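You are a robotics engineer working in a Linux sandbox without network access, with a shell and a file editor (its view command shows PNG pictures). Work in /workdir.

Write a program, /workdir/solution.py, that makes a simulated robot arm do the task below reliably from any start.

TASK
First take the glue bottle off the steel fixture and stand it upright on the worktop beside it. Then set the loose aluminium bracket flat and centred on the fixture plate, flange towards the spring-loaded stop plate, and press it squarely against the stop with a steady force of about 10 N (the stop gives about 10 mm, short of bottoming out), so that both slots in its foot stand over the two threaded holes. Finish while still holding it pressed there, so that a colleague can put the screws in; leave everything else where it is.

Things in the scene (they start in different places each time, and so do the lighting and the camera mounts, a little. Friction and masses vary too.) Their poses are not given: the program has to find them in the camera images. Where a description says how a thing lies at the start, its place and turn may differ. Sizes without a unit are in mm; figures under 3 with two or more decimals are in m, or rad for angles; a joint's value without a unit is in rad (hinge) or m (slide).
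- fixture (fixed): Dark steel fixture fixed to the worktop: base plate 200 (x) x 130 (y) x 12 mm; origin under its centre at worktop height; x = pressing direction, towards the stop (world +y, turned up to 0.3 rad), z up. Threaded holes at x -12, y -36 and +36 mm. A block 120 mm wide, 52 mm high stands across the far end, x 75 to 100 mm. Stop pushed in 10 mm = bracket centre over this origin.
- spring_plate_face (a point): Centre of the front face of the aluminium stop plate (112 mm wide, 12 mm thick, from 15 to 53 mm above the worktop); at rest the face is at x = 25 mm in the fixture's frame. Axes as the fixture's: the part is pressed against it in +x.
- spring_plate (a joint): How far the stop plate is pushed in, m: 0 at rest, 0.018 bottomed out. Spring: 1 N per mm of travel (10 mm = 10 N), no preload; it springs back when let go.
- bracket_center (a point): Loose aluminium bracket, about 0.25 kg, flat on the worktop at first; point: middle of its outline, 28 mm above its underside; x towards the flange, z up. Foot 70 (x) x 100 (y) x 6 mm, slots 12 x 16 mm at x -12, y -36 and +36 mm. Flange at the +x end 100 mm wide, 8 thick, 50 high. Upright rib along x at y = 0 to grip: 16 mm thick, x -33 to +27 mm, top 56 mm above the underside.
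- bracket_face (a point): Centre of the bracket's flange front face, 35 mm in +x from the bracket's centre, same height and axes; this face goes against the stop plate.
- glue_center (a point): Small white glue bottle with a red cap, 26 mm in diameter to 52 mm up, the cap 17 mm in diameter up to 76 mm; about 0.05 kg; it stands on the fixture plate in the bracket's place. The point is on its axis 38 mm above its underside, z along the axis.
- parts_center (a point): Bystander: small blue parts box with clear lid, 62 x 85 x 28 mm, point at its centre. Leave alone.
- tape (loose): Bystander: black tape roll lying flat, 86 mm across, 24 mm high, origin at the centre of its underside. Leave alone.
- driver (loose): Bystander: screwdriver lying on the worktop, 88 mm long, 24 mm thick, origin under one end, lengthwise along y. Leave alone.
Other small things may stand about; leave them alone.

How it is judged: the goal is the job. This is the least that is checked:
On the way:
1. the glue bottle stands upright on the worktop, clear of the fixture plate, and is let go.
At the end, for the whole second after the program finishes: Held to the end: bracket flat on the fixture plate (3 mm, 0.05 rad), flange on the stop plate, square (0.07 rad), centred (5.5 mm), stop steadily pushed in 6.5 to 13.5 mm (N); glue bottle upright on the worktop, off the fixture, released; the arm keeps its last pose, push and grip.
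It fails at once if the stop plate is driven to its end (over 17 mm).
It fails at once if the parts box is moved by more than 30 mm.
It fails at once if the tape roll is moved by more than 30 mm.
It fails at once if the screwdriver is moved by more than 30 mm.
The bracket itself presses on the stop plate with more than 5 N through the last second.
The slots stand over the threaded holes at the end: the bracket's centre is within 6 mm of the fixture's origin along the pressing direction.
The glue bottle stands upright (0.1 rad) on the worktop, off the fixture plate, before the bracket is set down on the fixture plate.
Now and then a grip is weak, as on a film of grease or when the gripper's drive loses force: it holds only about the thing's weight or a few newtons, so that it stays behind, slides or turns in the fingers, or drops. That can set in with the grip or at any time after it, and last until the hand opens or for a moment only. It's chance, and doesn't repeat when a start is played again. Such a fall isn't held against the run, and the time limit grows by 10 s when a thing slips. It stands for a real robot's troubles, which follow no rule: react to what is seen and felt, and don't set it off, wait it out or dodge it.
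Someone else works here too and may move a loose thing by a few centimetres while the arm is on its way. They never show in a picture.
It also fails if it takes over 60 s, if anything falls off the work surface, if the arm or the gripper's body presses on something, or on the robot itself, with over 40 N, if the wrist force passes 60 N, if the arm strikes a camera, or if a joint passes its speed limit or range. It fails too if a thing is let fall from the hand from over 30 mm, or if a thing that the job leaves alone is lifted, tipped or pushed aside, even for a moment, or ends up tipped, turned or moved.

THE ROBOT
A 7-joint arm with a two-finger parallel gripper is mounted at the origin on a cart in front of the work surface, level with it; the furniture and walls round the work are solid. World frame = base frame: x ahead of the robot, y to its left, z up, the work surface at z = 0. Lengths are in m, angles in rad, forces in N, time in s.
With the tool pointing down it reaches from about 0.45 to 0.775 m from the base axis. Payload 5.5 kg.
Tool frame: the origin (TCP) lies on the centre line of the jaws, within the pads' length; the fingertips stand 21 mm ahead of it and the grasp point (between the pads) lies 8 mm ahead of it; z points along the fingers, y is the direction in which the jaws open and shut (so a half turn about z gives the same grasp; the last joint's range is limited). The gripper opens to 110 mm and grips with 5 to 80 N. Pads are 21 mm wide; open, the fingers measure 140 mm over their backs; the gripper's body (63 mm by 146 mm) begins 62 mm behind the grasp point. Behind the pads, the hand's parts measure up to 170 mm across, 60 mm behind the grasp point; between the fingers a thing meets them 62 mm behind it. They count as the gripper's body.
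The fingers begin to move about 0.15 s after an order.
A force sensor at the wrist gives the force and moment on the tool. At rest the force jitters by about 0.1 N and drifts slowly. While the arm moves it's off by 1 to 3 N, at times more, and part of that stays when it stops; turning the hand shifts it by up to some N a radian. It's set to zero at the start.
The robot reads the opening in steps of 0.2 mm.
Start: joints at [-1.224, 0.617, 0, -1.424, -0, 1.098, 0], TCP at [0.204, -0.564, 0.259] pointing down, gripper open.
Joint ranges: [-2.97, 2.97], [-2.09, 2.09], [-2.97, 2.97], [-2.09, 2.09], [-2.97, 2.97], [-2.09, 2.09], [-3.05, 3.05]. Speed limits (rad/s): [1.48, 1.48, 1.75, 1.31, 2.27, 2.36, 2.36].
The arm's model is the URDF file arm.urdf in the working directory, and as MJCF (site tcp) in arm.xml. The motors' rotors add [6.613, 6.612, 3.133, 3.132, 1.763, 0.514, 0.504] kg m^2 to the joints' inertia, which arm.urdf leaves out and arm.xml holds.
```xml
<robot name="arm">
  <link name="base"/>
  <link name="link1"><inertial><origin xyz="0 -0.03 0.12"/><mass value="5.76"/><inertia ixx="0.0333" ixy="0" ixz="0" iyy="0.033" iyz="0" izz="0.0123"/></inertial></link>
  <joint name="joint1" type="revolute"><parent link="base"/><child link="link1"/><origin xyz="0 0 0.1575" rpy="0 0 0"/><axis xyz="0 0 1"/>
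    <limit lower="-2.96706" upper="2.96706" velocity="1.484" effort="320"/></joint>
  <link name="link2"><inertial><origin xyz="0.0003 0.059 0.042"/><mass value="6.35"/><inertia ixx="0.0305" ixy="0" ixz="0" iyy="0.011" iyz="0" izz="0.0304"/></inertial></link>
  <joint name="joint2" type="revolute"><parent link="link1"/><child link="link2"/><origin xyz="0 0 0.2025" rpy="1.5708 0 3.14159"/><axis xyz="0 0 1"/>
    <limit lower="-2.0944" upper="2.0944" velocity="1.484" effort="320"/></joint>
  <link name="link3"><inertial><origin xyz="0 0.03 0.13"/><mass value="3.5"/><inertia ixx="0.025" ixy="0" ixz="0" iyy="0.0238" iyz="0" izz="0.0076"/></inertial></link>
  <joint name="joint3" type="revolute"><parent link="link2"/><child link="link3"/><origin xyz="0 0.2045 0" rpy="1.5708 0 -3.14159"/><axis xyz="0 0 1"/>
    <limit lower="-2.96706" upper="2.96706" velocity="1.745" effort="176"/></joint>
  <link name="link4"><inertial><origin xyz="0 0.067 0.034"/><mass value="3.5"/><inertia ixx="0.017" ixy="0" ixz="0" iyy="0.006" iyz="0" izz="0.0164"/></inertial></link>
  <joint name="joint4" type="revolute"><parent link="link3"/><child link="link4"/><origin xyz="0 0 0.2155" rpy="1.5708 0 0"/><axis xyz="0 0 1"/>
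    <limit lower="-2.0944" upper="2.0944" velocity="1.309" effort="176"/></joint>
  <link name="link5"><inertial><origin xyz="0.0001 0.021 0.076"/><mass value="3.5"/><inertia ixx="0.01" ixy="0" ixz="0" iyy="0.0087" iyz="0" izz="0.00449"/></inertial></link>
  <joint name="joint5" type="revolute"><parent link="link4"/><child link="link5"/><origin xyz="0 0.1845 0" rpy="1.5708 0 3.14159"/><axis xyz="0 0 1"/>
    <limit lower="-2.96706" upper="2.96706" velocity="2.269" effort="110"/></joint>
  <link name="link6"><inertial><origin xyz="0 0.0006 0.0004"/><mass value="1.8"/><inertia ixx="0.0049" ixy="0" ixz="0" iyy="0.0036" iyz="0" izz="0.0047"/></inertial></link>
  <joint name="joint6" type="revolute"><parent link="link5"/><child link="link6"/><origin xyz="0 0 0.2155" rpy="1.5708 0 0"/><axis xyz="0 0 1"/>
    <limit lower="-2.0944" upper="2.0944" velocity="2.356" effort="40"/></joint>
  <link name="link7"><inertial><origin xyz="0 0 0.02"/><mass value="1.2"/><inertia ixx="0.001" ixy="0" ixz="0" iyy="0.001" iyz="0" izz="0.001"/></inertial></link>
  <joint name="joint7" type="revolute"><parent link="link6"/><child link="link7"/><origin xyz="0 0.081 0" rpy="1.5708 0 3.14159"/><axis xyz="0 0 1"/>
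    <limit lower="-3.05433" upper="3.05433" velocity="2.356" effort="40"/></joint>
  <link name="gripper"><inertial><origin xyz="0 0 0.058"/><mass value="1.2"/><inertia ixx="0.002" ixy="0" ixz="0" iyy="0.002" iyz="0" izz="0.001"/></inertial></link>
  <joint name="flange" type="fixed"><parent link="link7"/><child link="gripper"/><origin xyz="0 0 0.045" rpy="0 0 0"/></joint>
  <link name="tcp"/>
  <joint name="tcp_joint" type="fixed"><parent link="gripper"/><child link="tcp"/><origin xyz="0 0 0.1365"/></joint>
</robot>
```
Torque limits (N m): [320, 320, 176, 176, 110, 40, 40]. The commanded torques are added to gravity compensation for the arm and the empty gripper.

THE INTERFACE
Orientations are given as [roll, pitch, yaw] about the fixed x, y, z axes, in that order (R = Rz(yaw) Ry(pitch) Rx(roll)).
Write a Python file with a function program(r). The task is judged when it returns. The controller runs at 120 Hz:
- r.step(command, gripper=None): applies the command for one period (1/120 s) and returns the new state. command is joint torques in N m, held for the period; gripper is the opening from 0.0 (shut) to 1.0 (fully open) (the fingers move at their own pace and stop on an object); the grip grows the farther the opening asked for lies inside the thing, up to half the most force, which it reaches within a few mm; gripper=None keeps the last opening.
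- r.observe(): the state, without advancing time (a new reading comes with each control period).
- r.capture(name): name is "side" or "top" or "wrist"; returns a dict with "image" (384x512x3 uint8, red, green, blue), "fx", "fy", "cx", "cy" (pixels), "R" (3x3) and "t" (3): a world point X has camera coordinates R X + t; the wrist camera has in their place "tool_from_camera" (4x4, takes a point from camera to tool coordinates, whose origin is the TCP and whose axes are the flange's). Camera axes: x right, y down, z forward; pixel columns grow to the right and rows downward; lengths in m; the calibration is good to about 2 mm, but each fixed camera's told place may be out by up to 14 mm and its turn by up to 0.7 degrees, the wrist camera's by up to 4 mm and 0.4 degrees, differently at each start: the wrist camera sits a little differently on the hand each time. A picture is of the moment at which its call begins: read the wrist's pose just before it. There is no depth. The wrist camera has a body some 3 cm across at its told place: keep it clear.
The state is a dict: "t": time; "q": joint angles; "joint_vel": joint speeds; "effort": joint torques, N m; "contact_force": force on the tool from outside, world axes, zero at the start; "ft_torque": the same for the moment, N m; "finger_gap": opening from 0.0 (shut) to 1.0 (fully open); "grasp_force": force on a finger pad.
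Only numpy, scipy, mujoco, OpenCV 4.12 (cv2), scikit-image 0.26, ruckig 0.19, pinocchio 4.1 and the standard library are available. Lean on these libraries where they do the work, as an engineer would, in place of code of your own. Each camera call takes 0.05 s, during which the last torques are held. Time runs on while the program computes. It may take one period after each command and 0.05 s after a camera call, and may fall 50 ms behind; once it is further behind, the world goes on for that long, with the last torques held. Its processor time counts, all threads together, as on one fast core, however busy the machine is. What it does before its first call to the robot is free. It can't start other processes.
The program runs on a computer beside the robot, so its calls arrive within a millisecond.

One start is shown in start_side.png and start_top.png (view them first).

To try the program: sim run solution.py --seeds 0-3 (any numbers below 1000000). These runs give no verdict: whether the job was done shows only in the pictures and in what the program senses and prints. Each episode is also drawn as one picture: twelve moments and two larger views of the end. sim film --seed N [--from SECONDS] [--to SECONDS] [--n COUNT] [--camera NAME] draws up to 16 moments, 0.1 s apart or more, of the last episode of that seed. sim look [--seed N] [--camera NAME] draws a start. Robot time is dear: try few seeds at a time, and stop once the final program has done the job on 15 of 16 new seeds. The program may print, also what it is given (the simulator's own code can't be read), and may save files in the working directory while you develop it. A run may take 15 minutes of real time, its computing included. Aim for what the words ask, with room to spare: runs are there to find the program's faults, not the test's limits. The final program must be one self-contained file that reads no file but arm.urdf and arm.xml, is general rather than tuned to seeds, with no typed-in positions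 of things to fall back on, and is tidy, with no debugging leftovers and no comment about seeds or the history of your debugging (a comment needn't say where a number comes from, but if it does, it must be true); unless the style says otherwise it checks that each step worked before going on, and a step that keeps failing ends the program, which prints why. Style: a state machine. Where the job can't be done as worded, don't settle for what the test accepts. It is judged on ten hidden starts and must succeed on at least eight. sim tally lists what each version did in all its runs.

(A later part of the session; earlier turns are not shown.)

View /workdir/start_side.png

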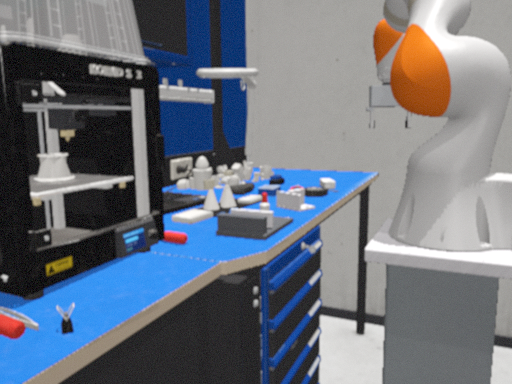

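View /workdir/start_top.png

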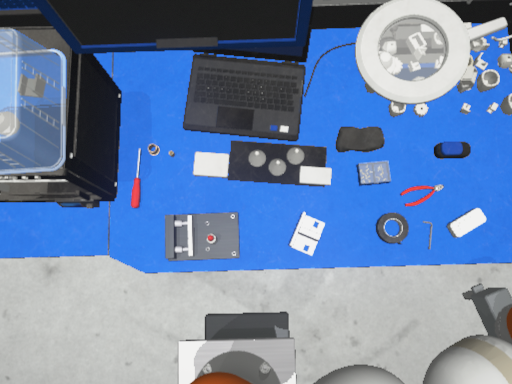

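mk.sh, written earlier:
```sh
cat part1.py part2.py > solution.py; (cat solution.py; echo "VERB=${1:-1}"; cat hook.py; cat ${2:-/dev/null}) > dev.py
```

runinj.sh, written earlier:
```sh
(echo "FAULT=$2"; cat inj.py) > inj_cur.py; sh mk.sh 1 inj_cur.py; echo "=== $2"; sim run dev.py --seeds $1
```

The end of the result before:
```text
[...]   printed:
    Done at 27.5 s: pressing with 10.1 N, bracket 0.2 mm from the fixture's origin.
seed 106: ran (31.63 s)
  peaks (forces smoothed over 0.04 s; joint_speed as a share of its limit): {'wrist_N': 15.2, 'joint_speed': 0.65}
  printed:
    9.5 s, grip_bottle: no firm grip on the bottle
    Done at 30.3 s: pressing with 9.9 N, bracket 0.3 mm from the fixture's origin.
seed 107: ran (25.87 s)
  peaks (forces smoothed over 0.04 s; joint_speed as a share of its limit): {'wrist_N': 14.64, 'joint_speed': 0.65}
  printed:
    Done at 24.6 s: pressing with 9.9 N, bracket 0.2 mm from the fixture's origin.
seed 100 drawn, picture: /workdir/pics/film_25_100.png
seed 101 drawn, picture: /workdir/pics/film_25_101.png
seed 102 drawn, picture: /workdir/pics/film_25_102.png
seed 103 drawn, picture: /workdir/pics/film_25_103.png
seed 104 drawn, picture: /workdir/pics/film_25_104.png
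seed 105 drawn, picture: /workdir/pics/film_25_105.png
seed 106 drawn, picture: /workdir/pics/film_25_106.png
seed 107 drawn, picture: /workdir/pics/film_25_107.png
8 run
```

```bash
cd /workdir; cat > ends.py <<'E'
import sys,cv2,glob,numpy as np,os
ims=[]
for s in range(int(sys.argv[1]),int(sys.argv[2])+1):
    f=max(glob.glob(f'pics/film_*_{s}.png'),key=os.path.getmtime);im=cv2.imread(f)[675:]
    im=np.hstack([im[:,:600],im[130:330,730:1000].repeat(2,0).repeat(2,1)[np.minimum(np.arange(450),399)][:,60:460]]);cv2.putText(im,str(s),(200,30),0,1,(0,255,255),2);ims.append(im)
cv2.imwrite('m.png',np.vstack([np.hstack(ims[i:i+2]) for i in range(0,len(ims),2)]))
E
python ends.py 100 107
```

View /workdir/m.png

View /workdir/pics/film_25_101.png

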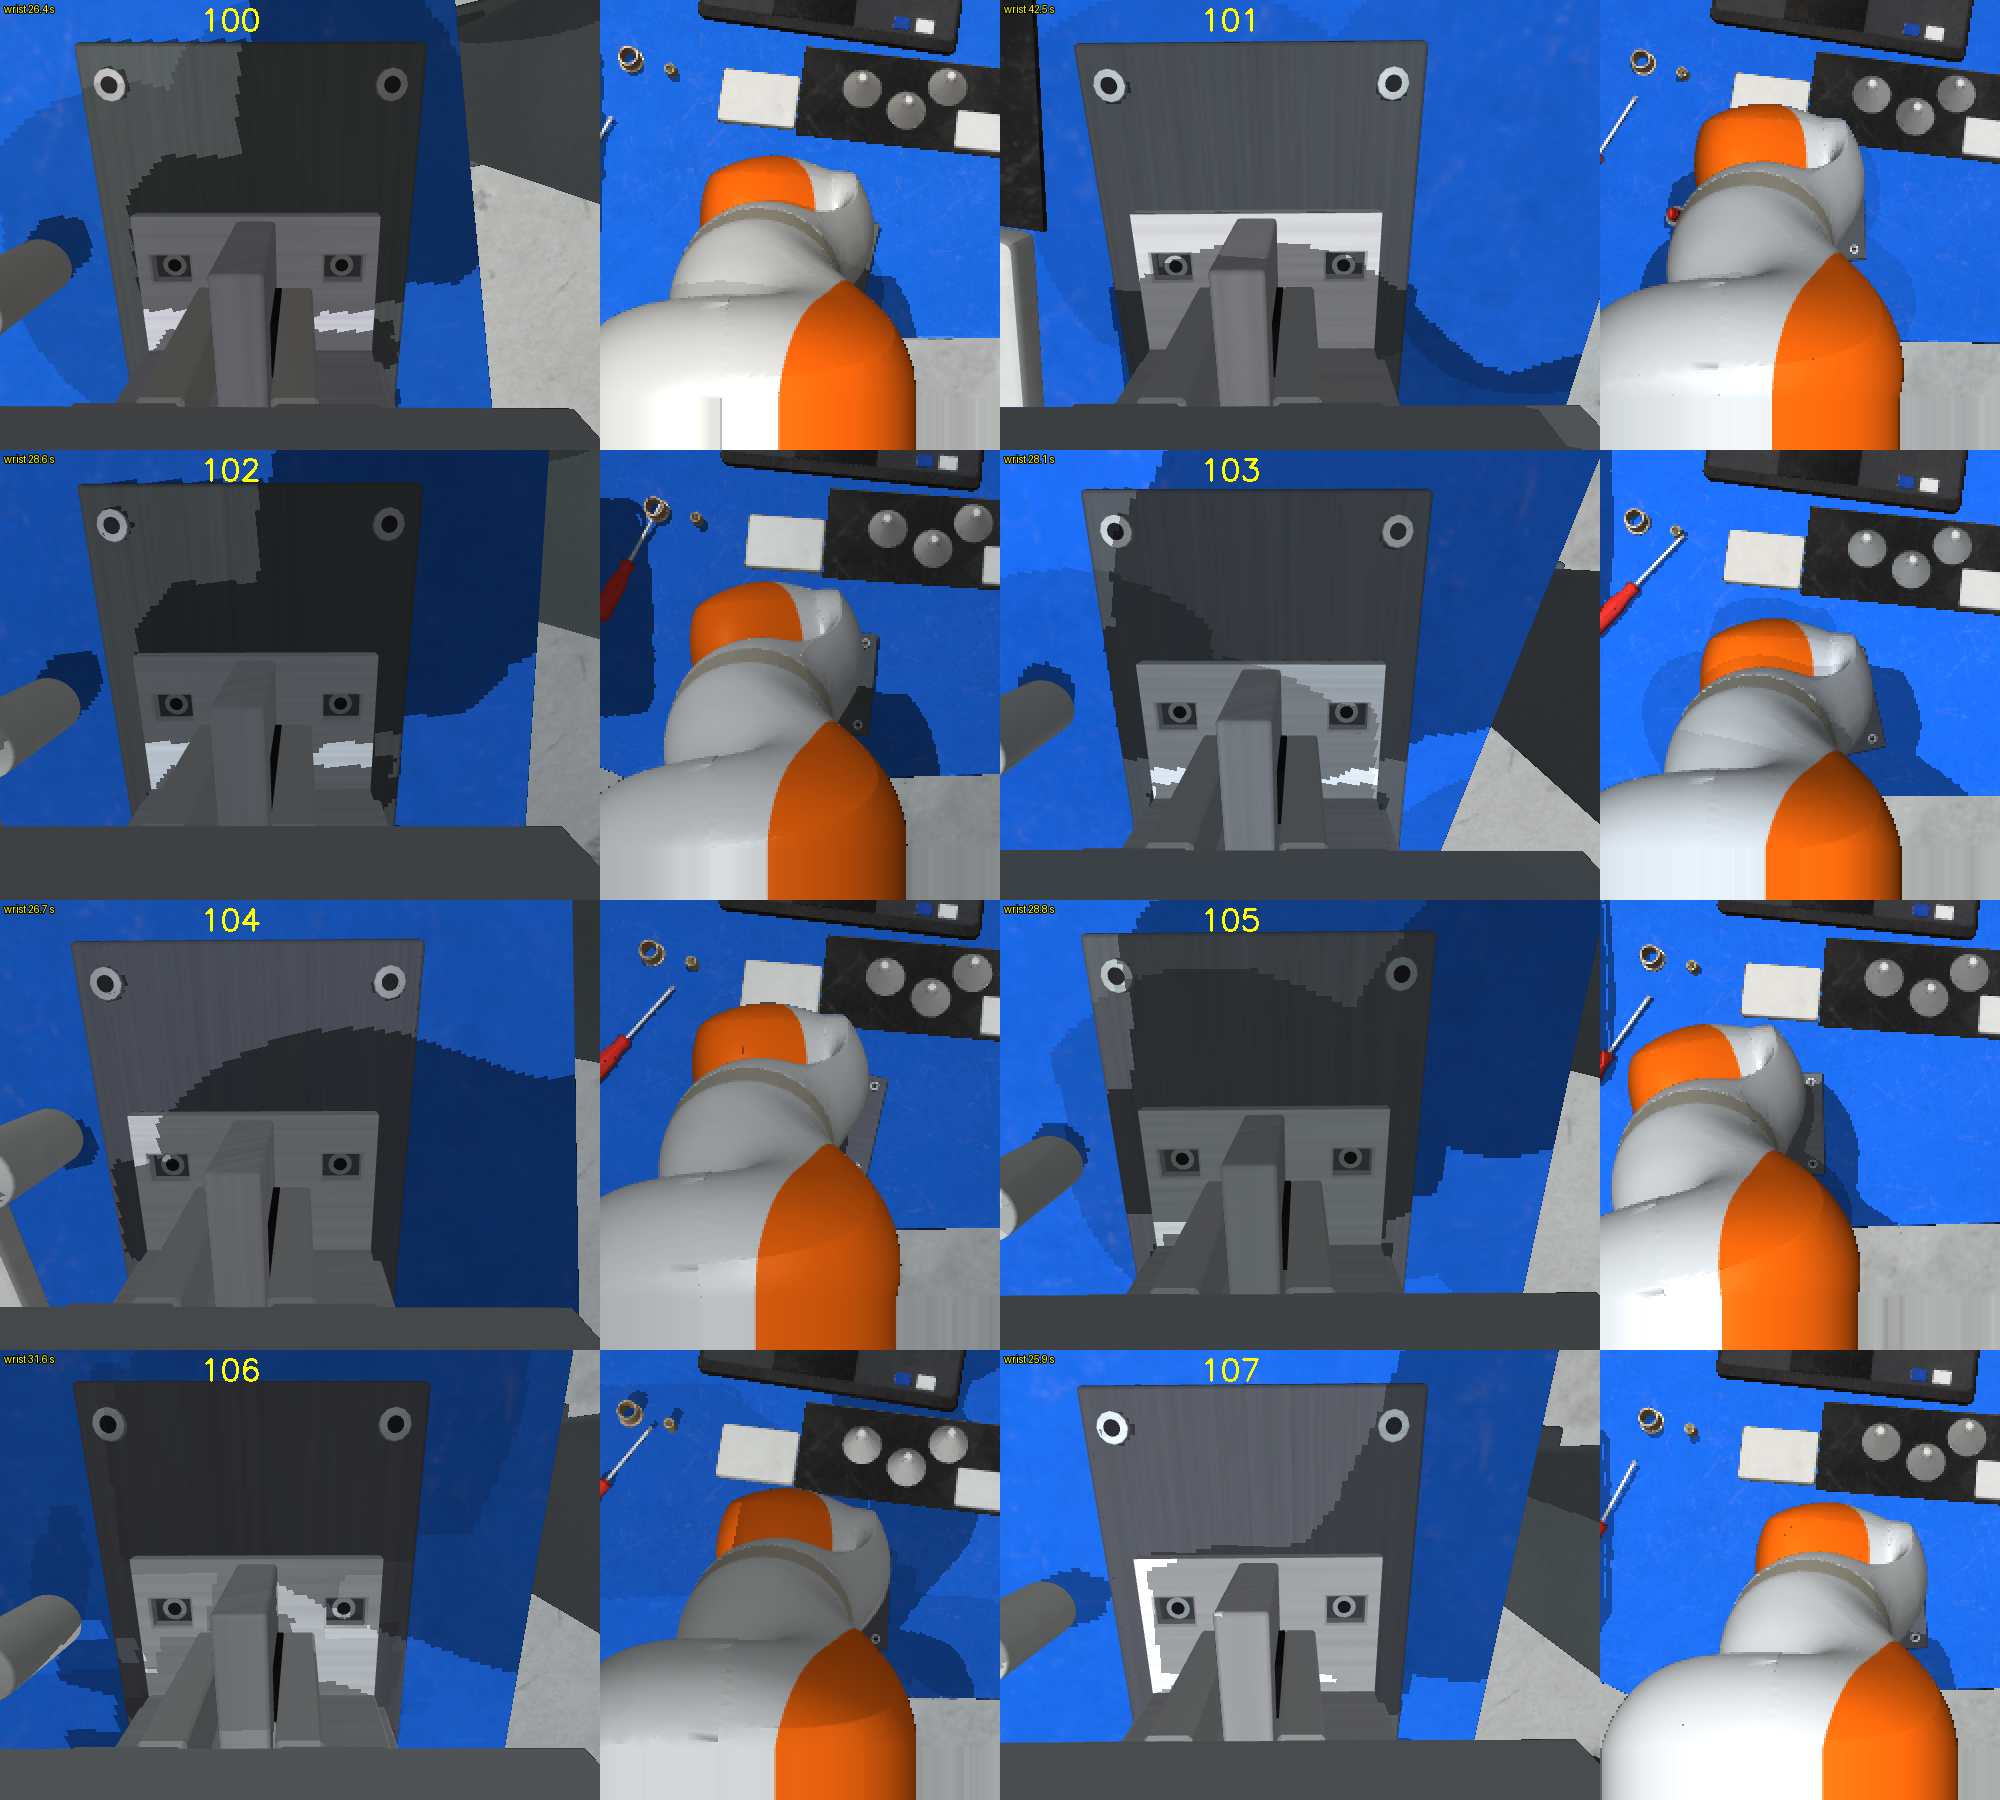

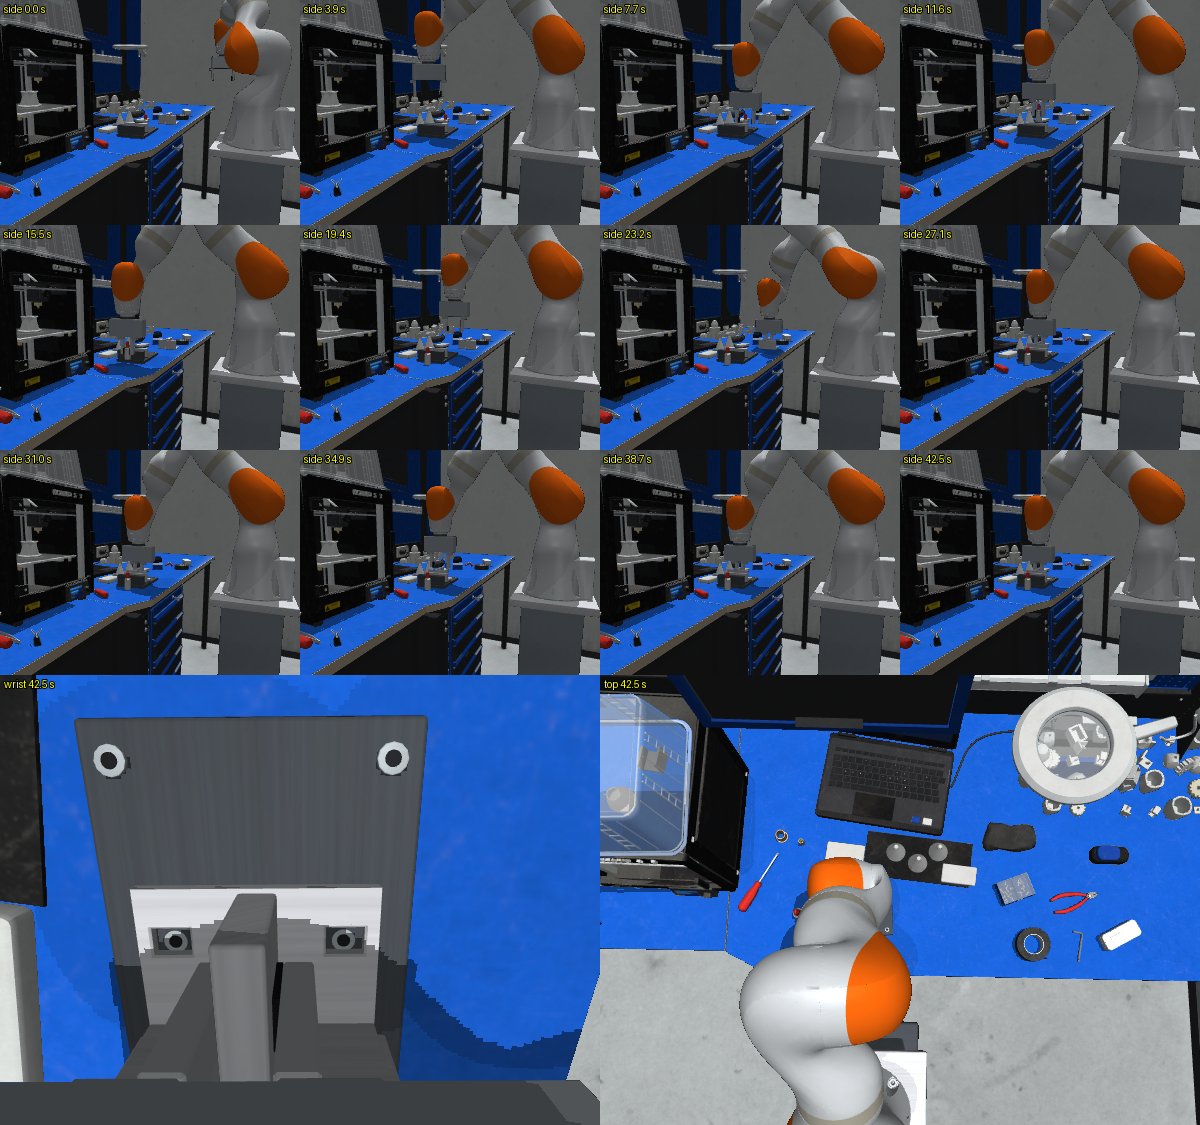

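```bash
cd /workdir; sim run solution.py --seeds 108-115 | grep -v drawn; python ends.py 108 115; sim tally solution.py
```

View /workdir/m.png

```text
seed 108: ran (50.5 s)
  peaks (forces smoothed over 0.04 s; joint_speed as a share of its limit): {'wrist_N': 14.53, 'joint_speed': 0.65}; upsets: ['bracket was moved 27 mm at 1.5 s']
  printed:
    9.6 s, grip_bottle: no firm grip on the bottle
    14.2 s, grip_bottle: no firm grip on the bottle
    41.5 s, press: the bracket is not held in place (push 7.1 N)
    Done at 49.2 s: pressing with 10.1 N, bracket 0.3 mm from the fixture's origin.
seed 109: ran (27.35 s)
  peaks (forces smoothed over 0.04 s; joint_speed as a share of its limit): {'wrist_N': 13.79, 'joint_speed': 0.65}
  printed:
    Done at 26.1 s: pressing with 9.5 N, bracket 0.3 mm from the fixture's origin.
seed 110: ran (28.58 s)
  peaks (forces smoothed over 0.04 s; joint_speed as a share of its limit): {'wrist_N': 13.34, 'joint_speed': 0.64}
  printed:
    Done at 27.3 s: pressing with 9.1 N, bracket 0.2 mm from the fixture's origin.
seed 111: ran (26.38 s)
  peaks (forces smoothed over 0.04 s; joint_speed as a share of its limit): {'wrist_N': 13.7, 'joint_speed': 0.65}
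  printed:
    Done at 25.1 s: pressing with 9.6 N, bracket 0.2 mm from the fixture's origin.
seed 112: ran (28.71 s)
  peaks (forces smoothed over 0.04 s; joint_speed as a share of its limit): {'wrist_N': 13.51, 'joint_speed': 0.64}
  printed:
    Done at 27.4 s: pressing with 10.1 N, bracket 0.3 mm from the fixture's origin.
seed 113: ran (49.15 s)
  peaks (forces smoothed over 0.04 s; joint_speed as a share of its limit): {'wrist_N': 14.04, 'joint_speed': 0.65}
  printed:
    30.2 s, press: the bracket is not held in place (push 2.7 N)
    40.1 s, press: the bracket is not held in place (push 3.7 N)
    Done at 47.9 s: pressing with 8.9 N, bracket 0.2 mm from the fixture's origin.
seed 114: ran (27.25 s)
  peaks (forces smoothed over 0.04 s; joint_speed as a share of its limit): {'wrist_N': 13.54, 'joint_speed': 0.65}
  printed:
    Done at 25.9 s: pressing with 9.5 N, bracket 0.2 mm from the fixture's origin.
seed 115: ran (37.77 s)
  peaks (forces smoothed over 0.04 s; joint_speed as a share of its limit): {'wrist_N': 13.31, 'joint_speed': 0.65}
  printed:
    9.9 s, grip_bottle: no firm grip on the bottle
    15.2 s, move_bottle: the bottle slipped
    Done at 36.5 s: pressing with 9.2 N, bracket 0.2 mm from the fixture's origin.
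8 run
versions 1-3: 3 runs
version 4, dev.py: 4 runs, on seeds 1-4; peak wrist force 15 N, highest fall 0 mm, largest shift of a thing to be left alone 0 mm
version 5, dev.py: 1 runs, on seeds 1; peak wrist force 14 N, highest fall 7 mm, largest shift of a thing to be left alone 0 mm
version 6, dev.py: 1 runs, on seeds 11; peak wrist force 14 N, highest fall 10 mm, largest shift of a thing to be left alone 0 mm
version 7, dev.py: 1 runs, on seeds 2; peak wrist force 14 N, highest fall 0 mm, largest shift of a thing to be left alone 0 mm
version 8, dev.py: 1 runs, on seeds 13; peak wrist force 13 N, highest fall 2 mm, largest shift of a thing to be left alone 0 mm
version 9, dev.py: 1 runs, on seeds 5; peak wrist force 10 N, highest fall 10 mm, largest shift of a thing to be left alone 0 mm
version 10, dev.py: 1 runs, on seeds 6; peak wrist force 12 N, highest fall 0 mm, largest shift of a thing to be left alone 0 mm
version 11, dev.py: 1 runs, on seeds 5; peak wrist force 14 N, highest fall 1 mm, largest shift of a thing to be left alone 0 mm
version 12, dev.py: 1 runs, on seeds 9; peak wrist force 14 N, highest fall 0 mm, largest shift of a thing to be left alone 0 mm
version 13, dev.py: 1 runs, on seeds 7; peak wrist force 13 N, highest fall 0 mm, largest shift of a thing to be left alone 0 mm
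version 14, dev.py: 1 runs, on seeds 22; peak wrist force 15 N, highest fall 0 mm, largest shift of a thing to be left alone 0 mm
version 15, solution.py as it stands: 16 runs, on seeds 100-115; peak wrist force 16 N, highest fall 0 mm, largest shift of a thing to be left alone 0 mm
```

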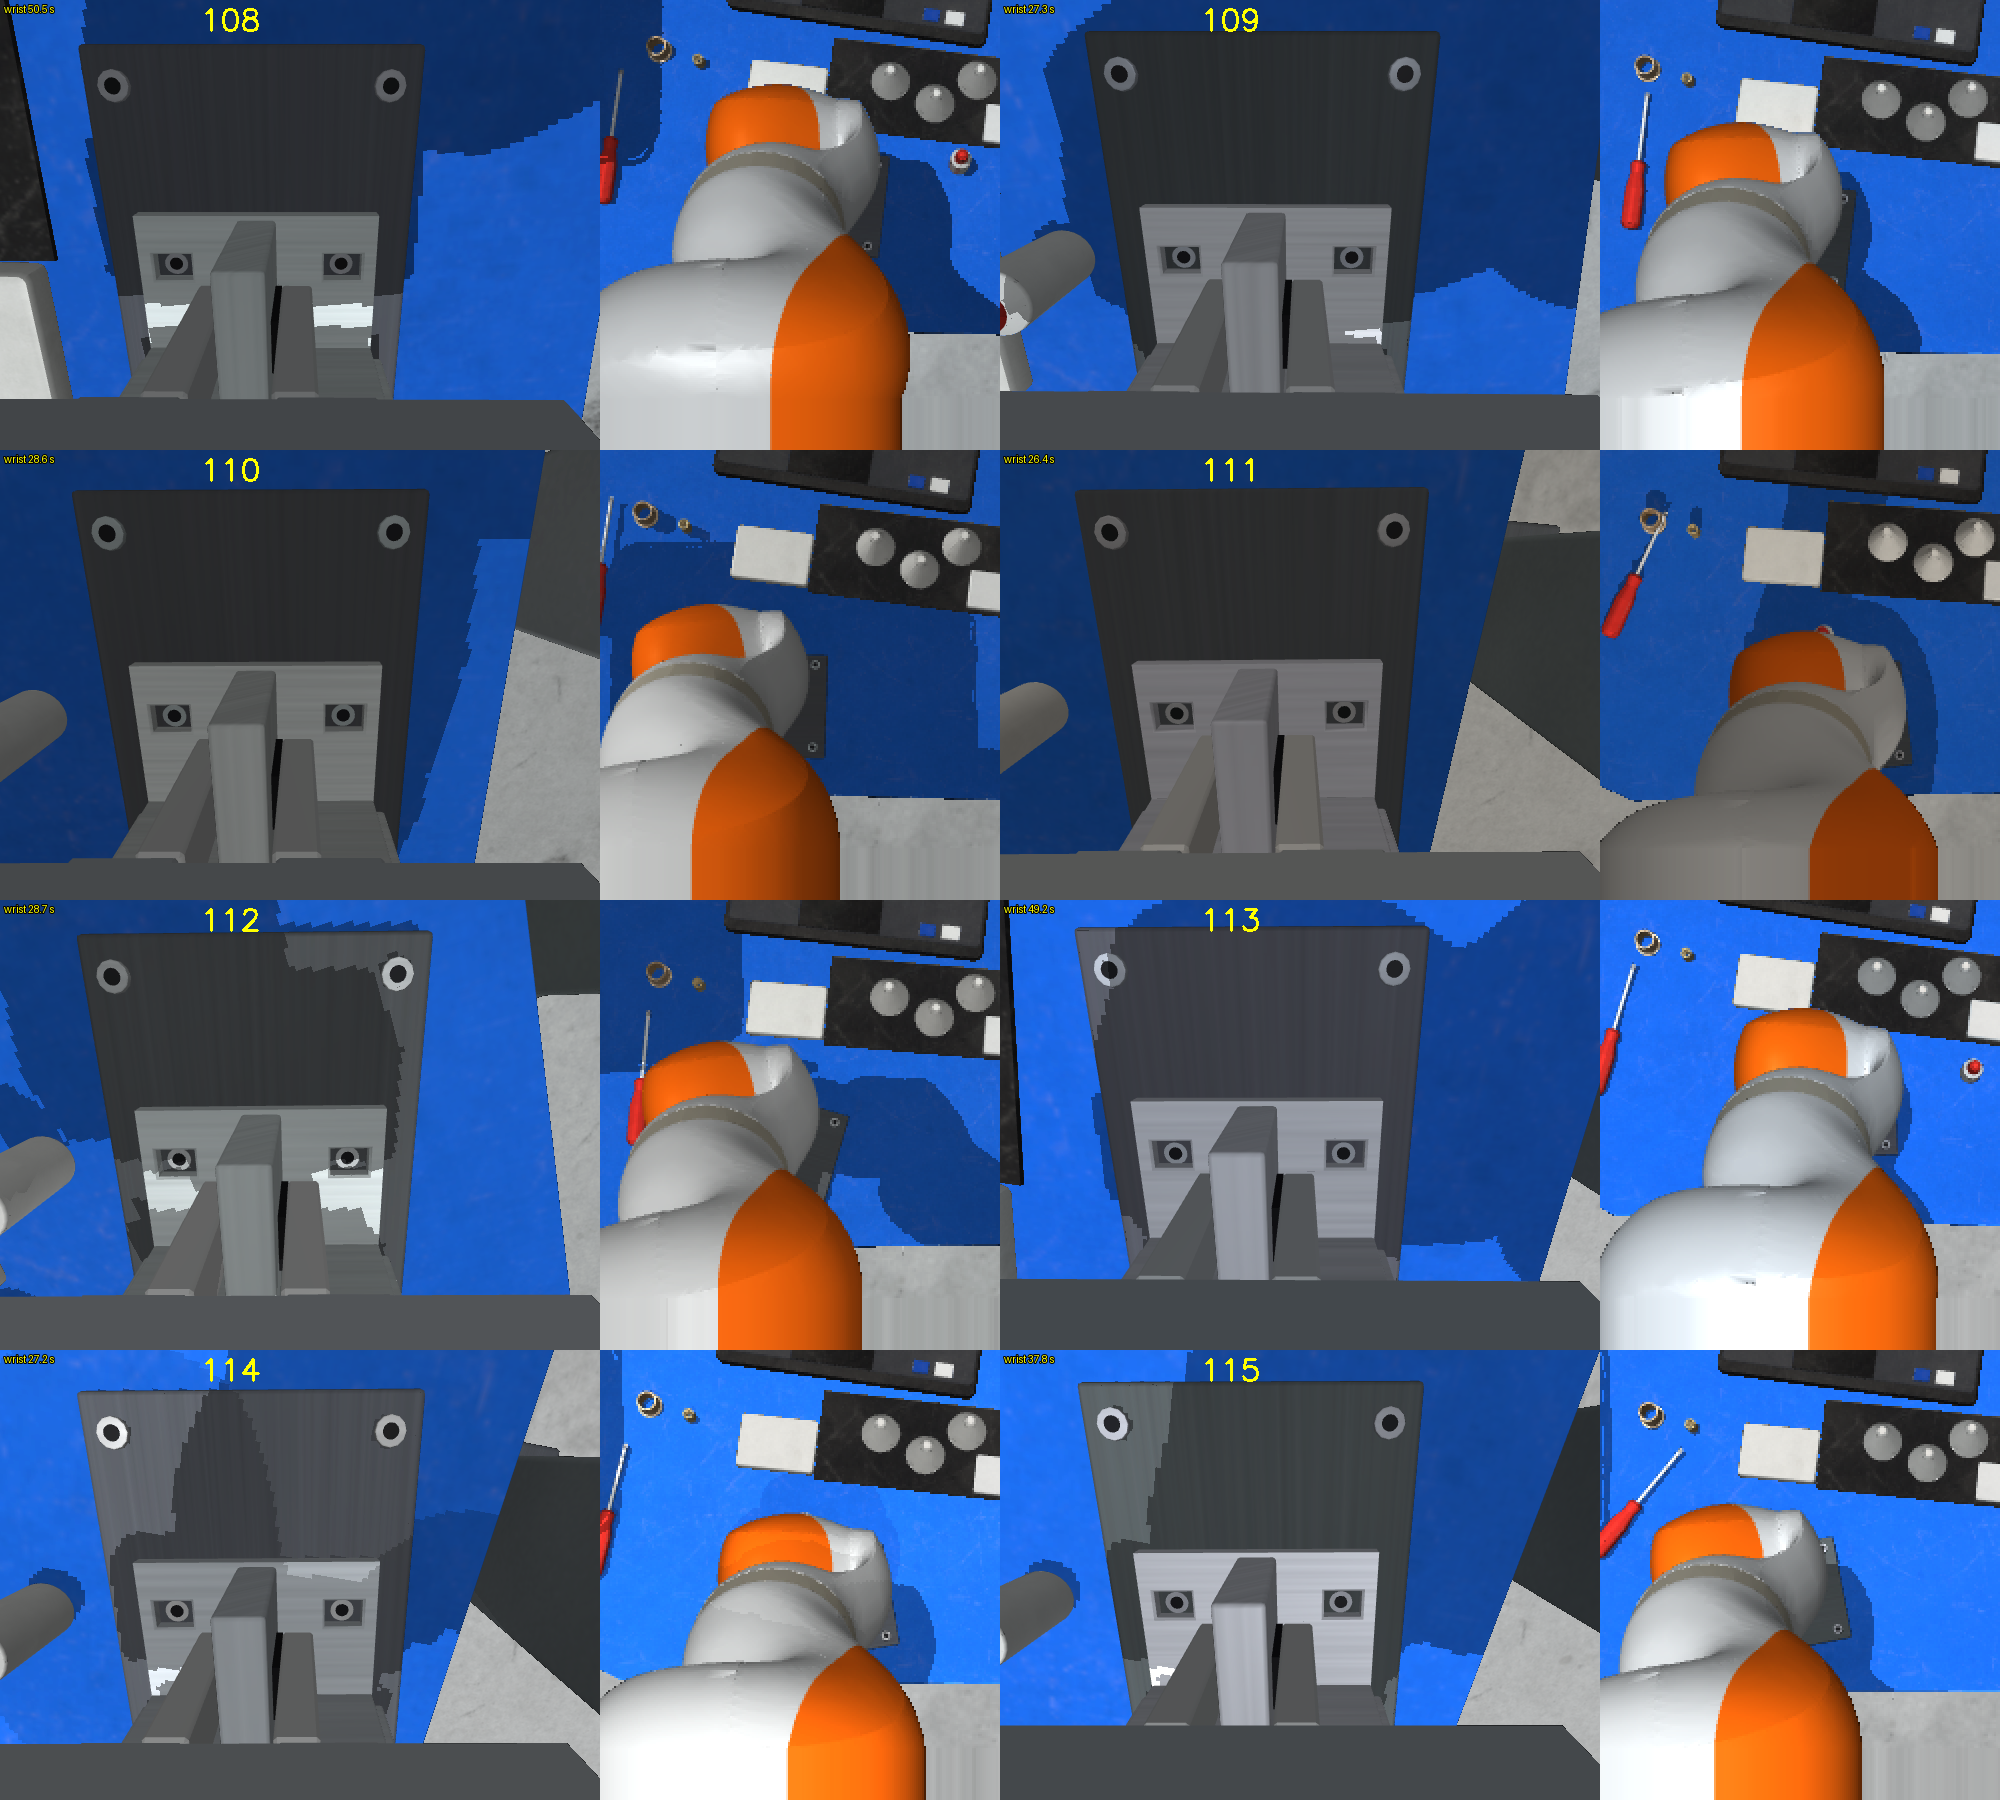

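```bash
cd /workdir; rm -rf d __pycache__ base.py dbg.py dev.py ends.py hook.py inj*.py m.png m2.png mk.sh p0.py p1.py part1.py part2.py runinj.sh show.py t.py t2.py t3.py t4.py; ls; grep -nE "pickle|open\(|seed" solution.py; sim tally solution.py | tail -1
```

```text
arm.urdf
arm.xml
pics
solution.py
start_side.png
start_top.png
version 15, solution.py as it stands: 16 runs, on seeds 100-115; peak wrist force 16 N, highest fall 0 mm, largest shift of a thing to be left alone 0 mm
```

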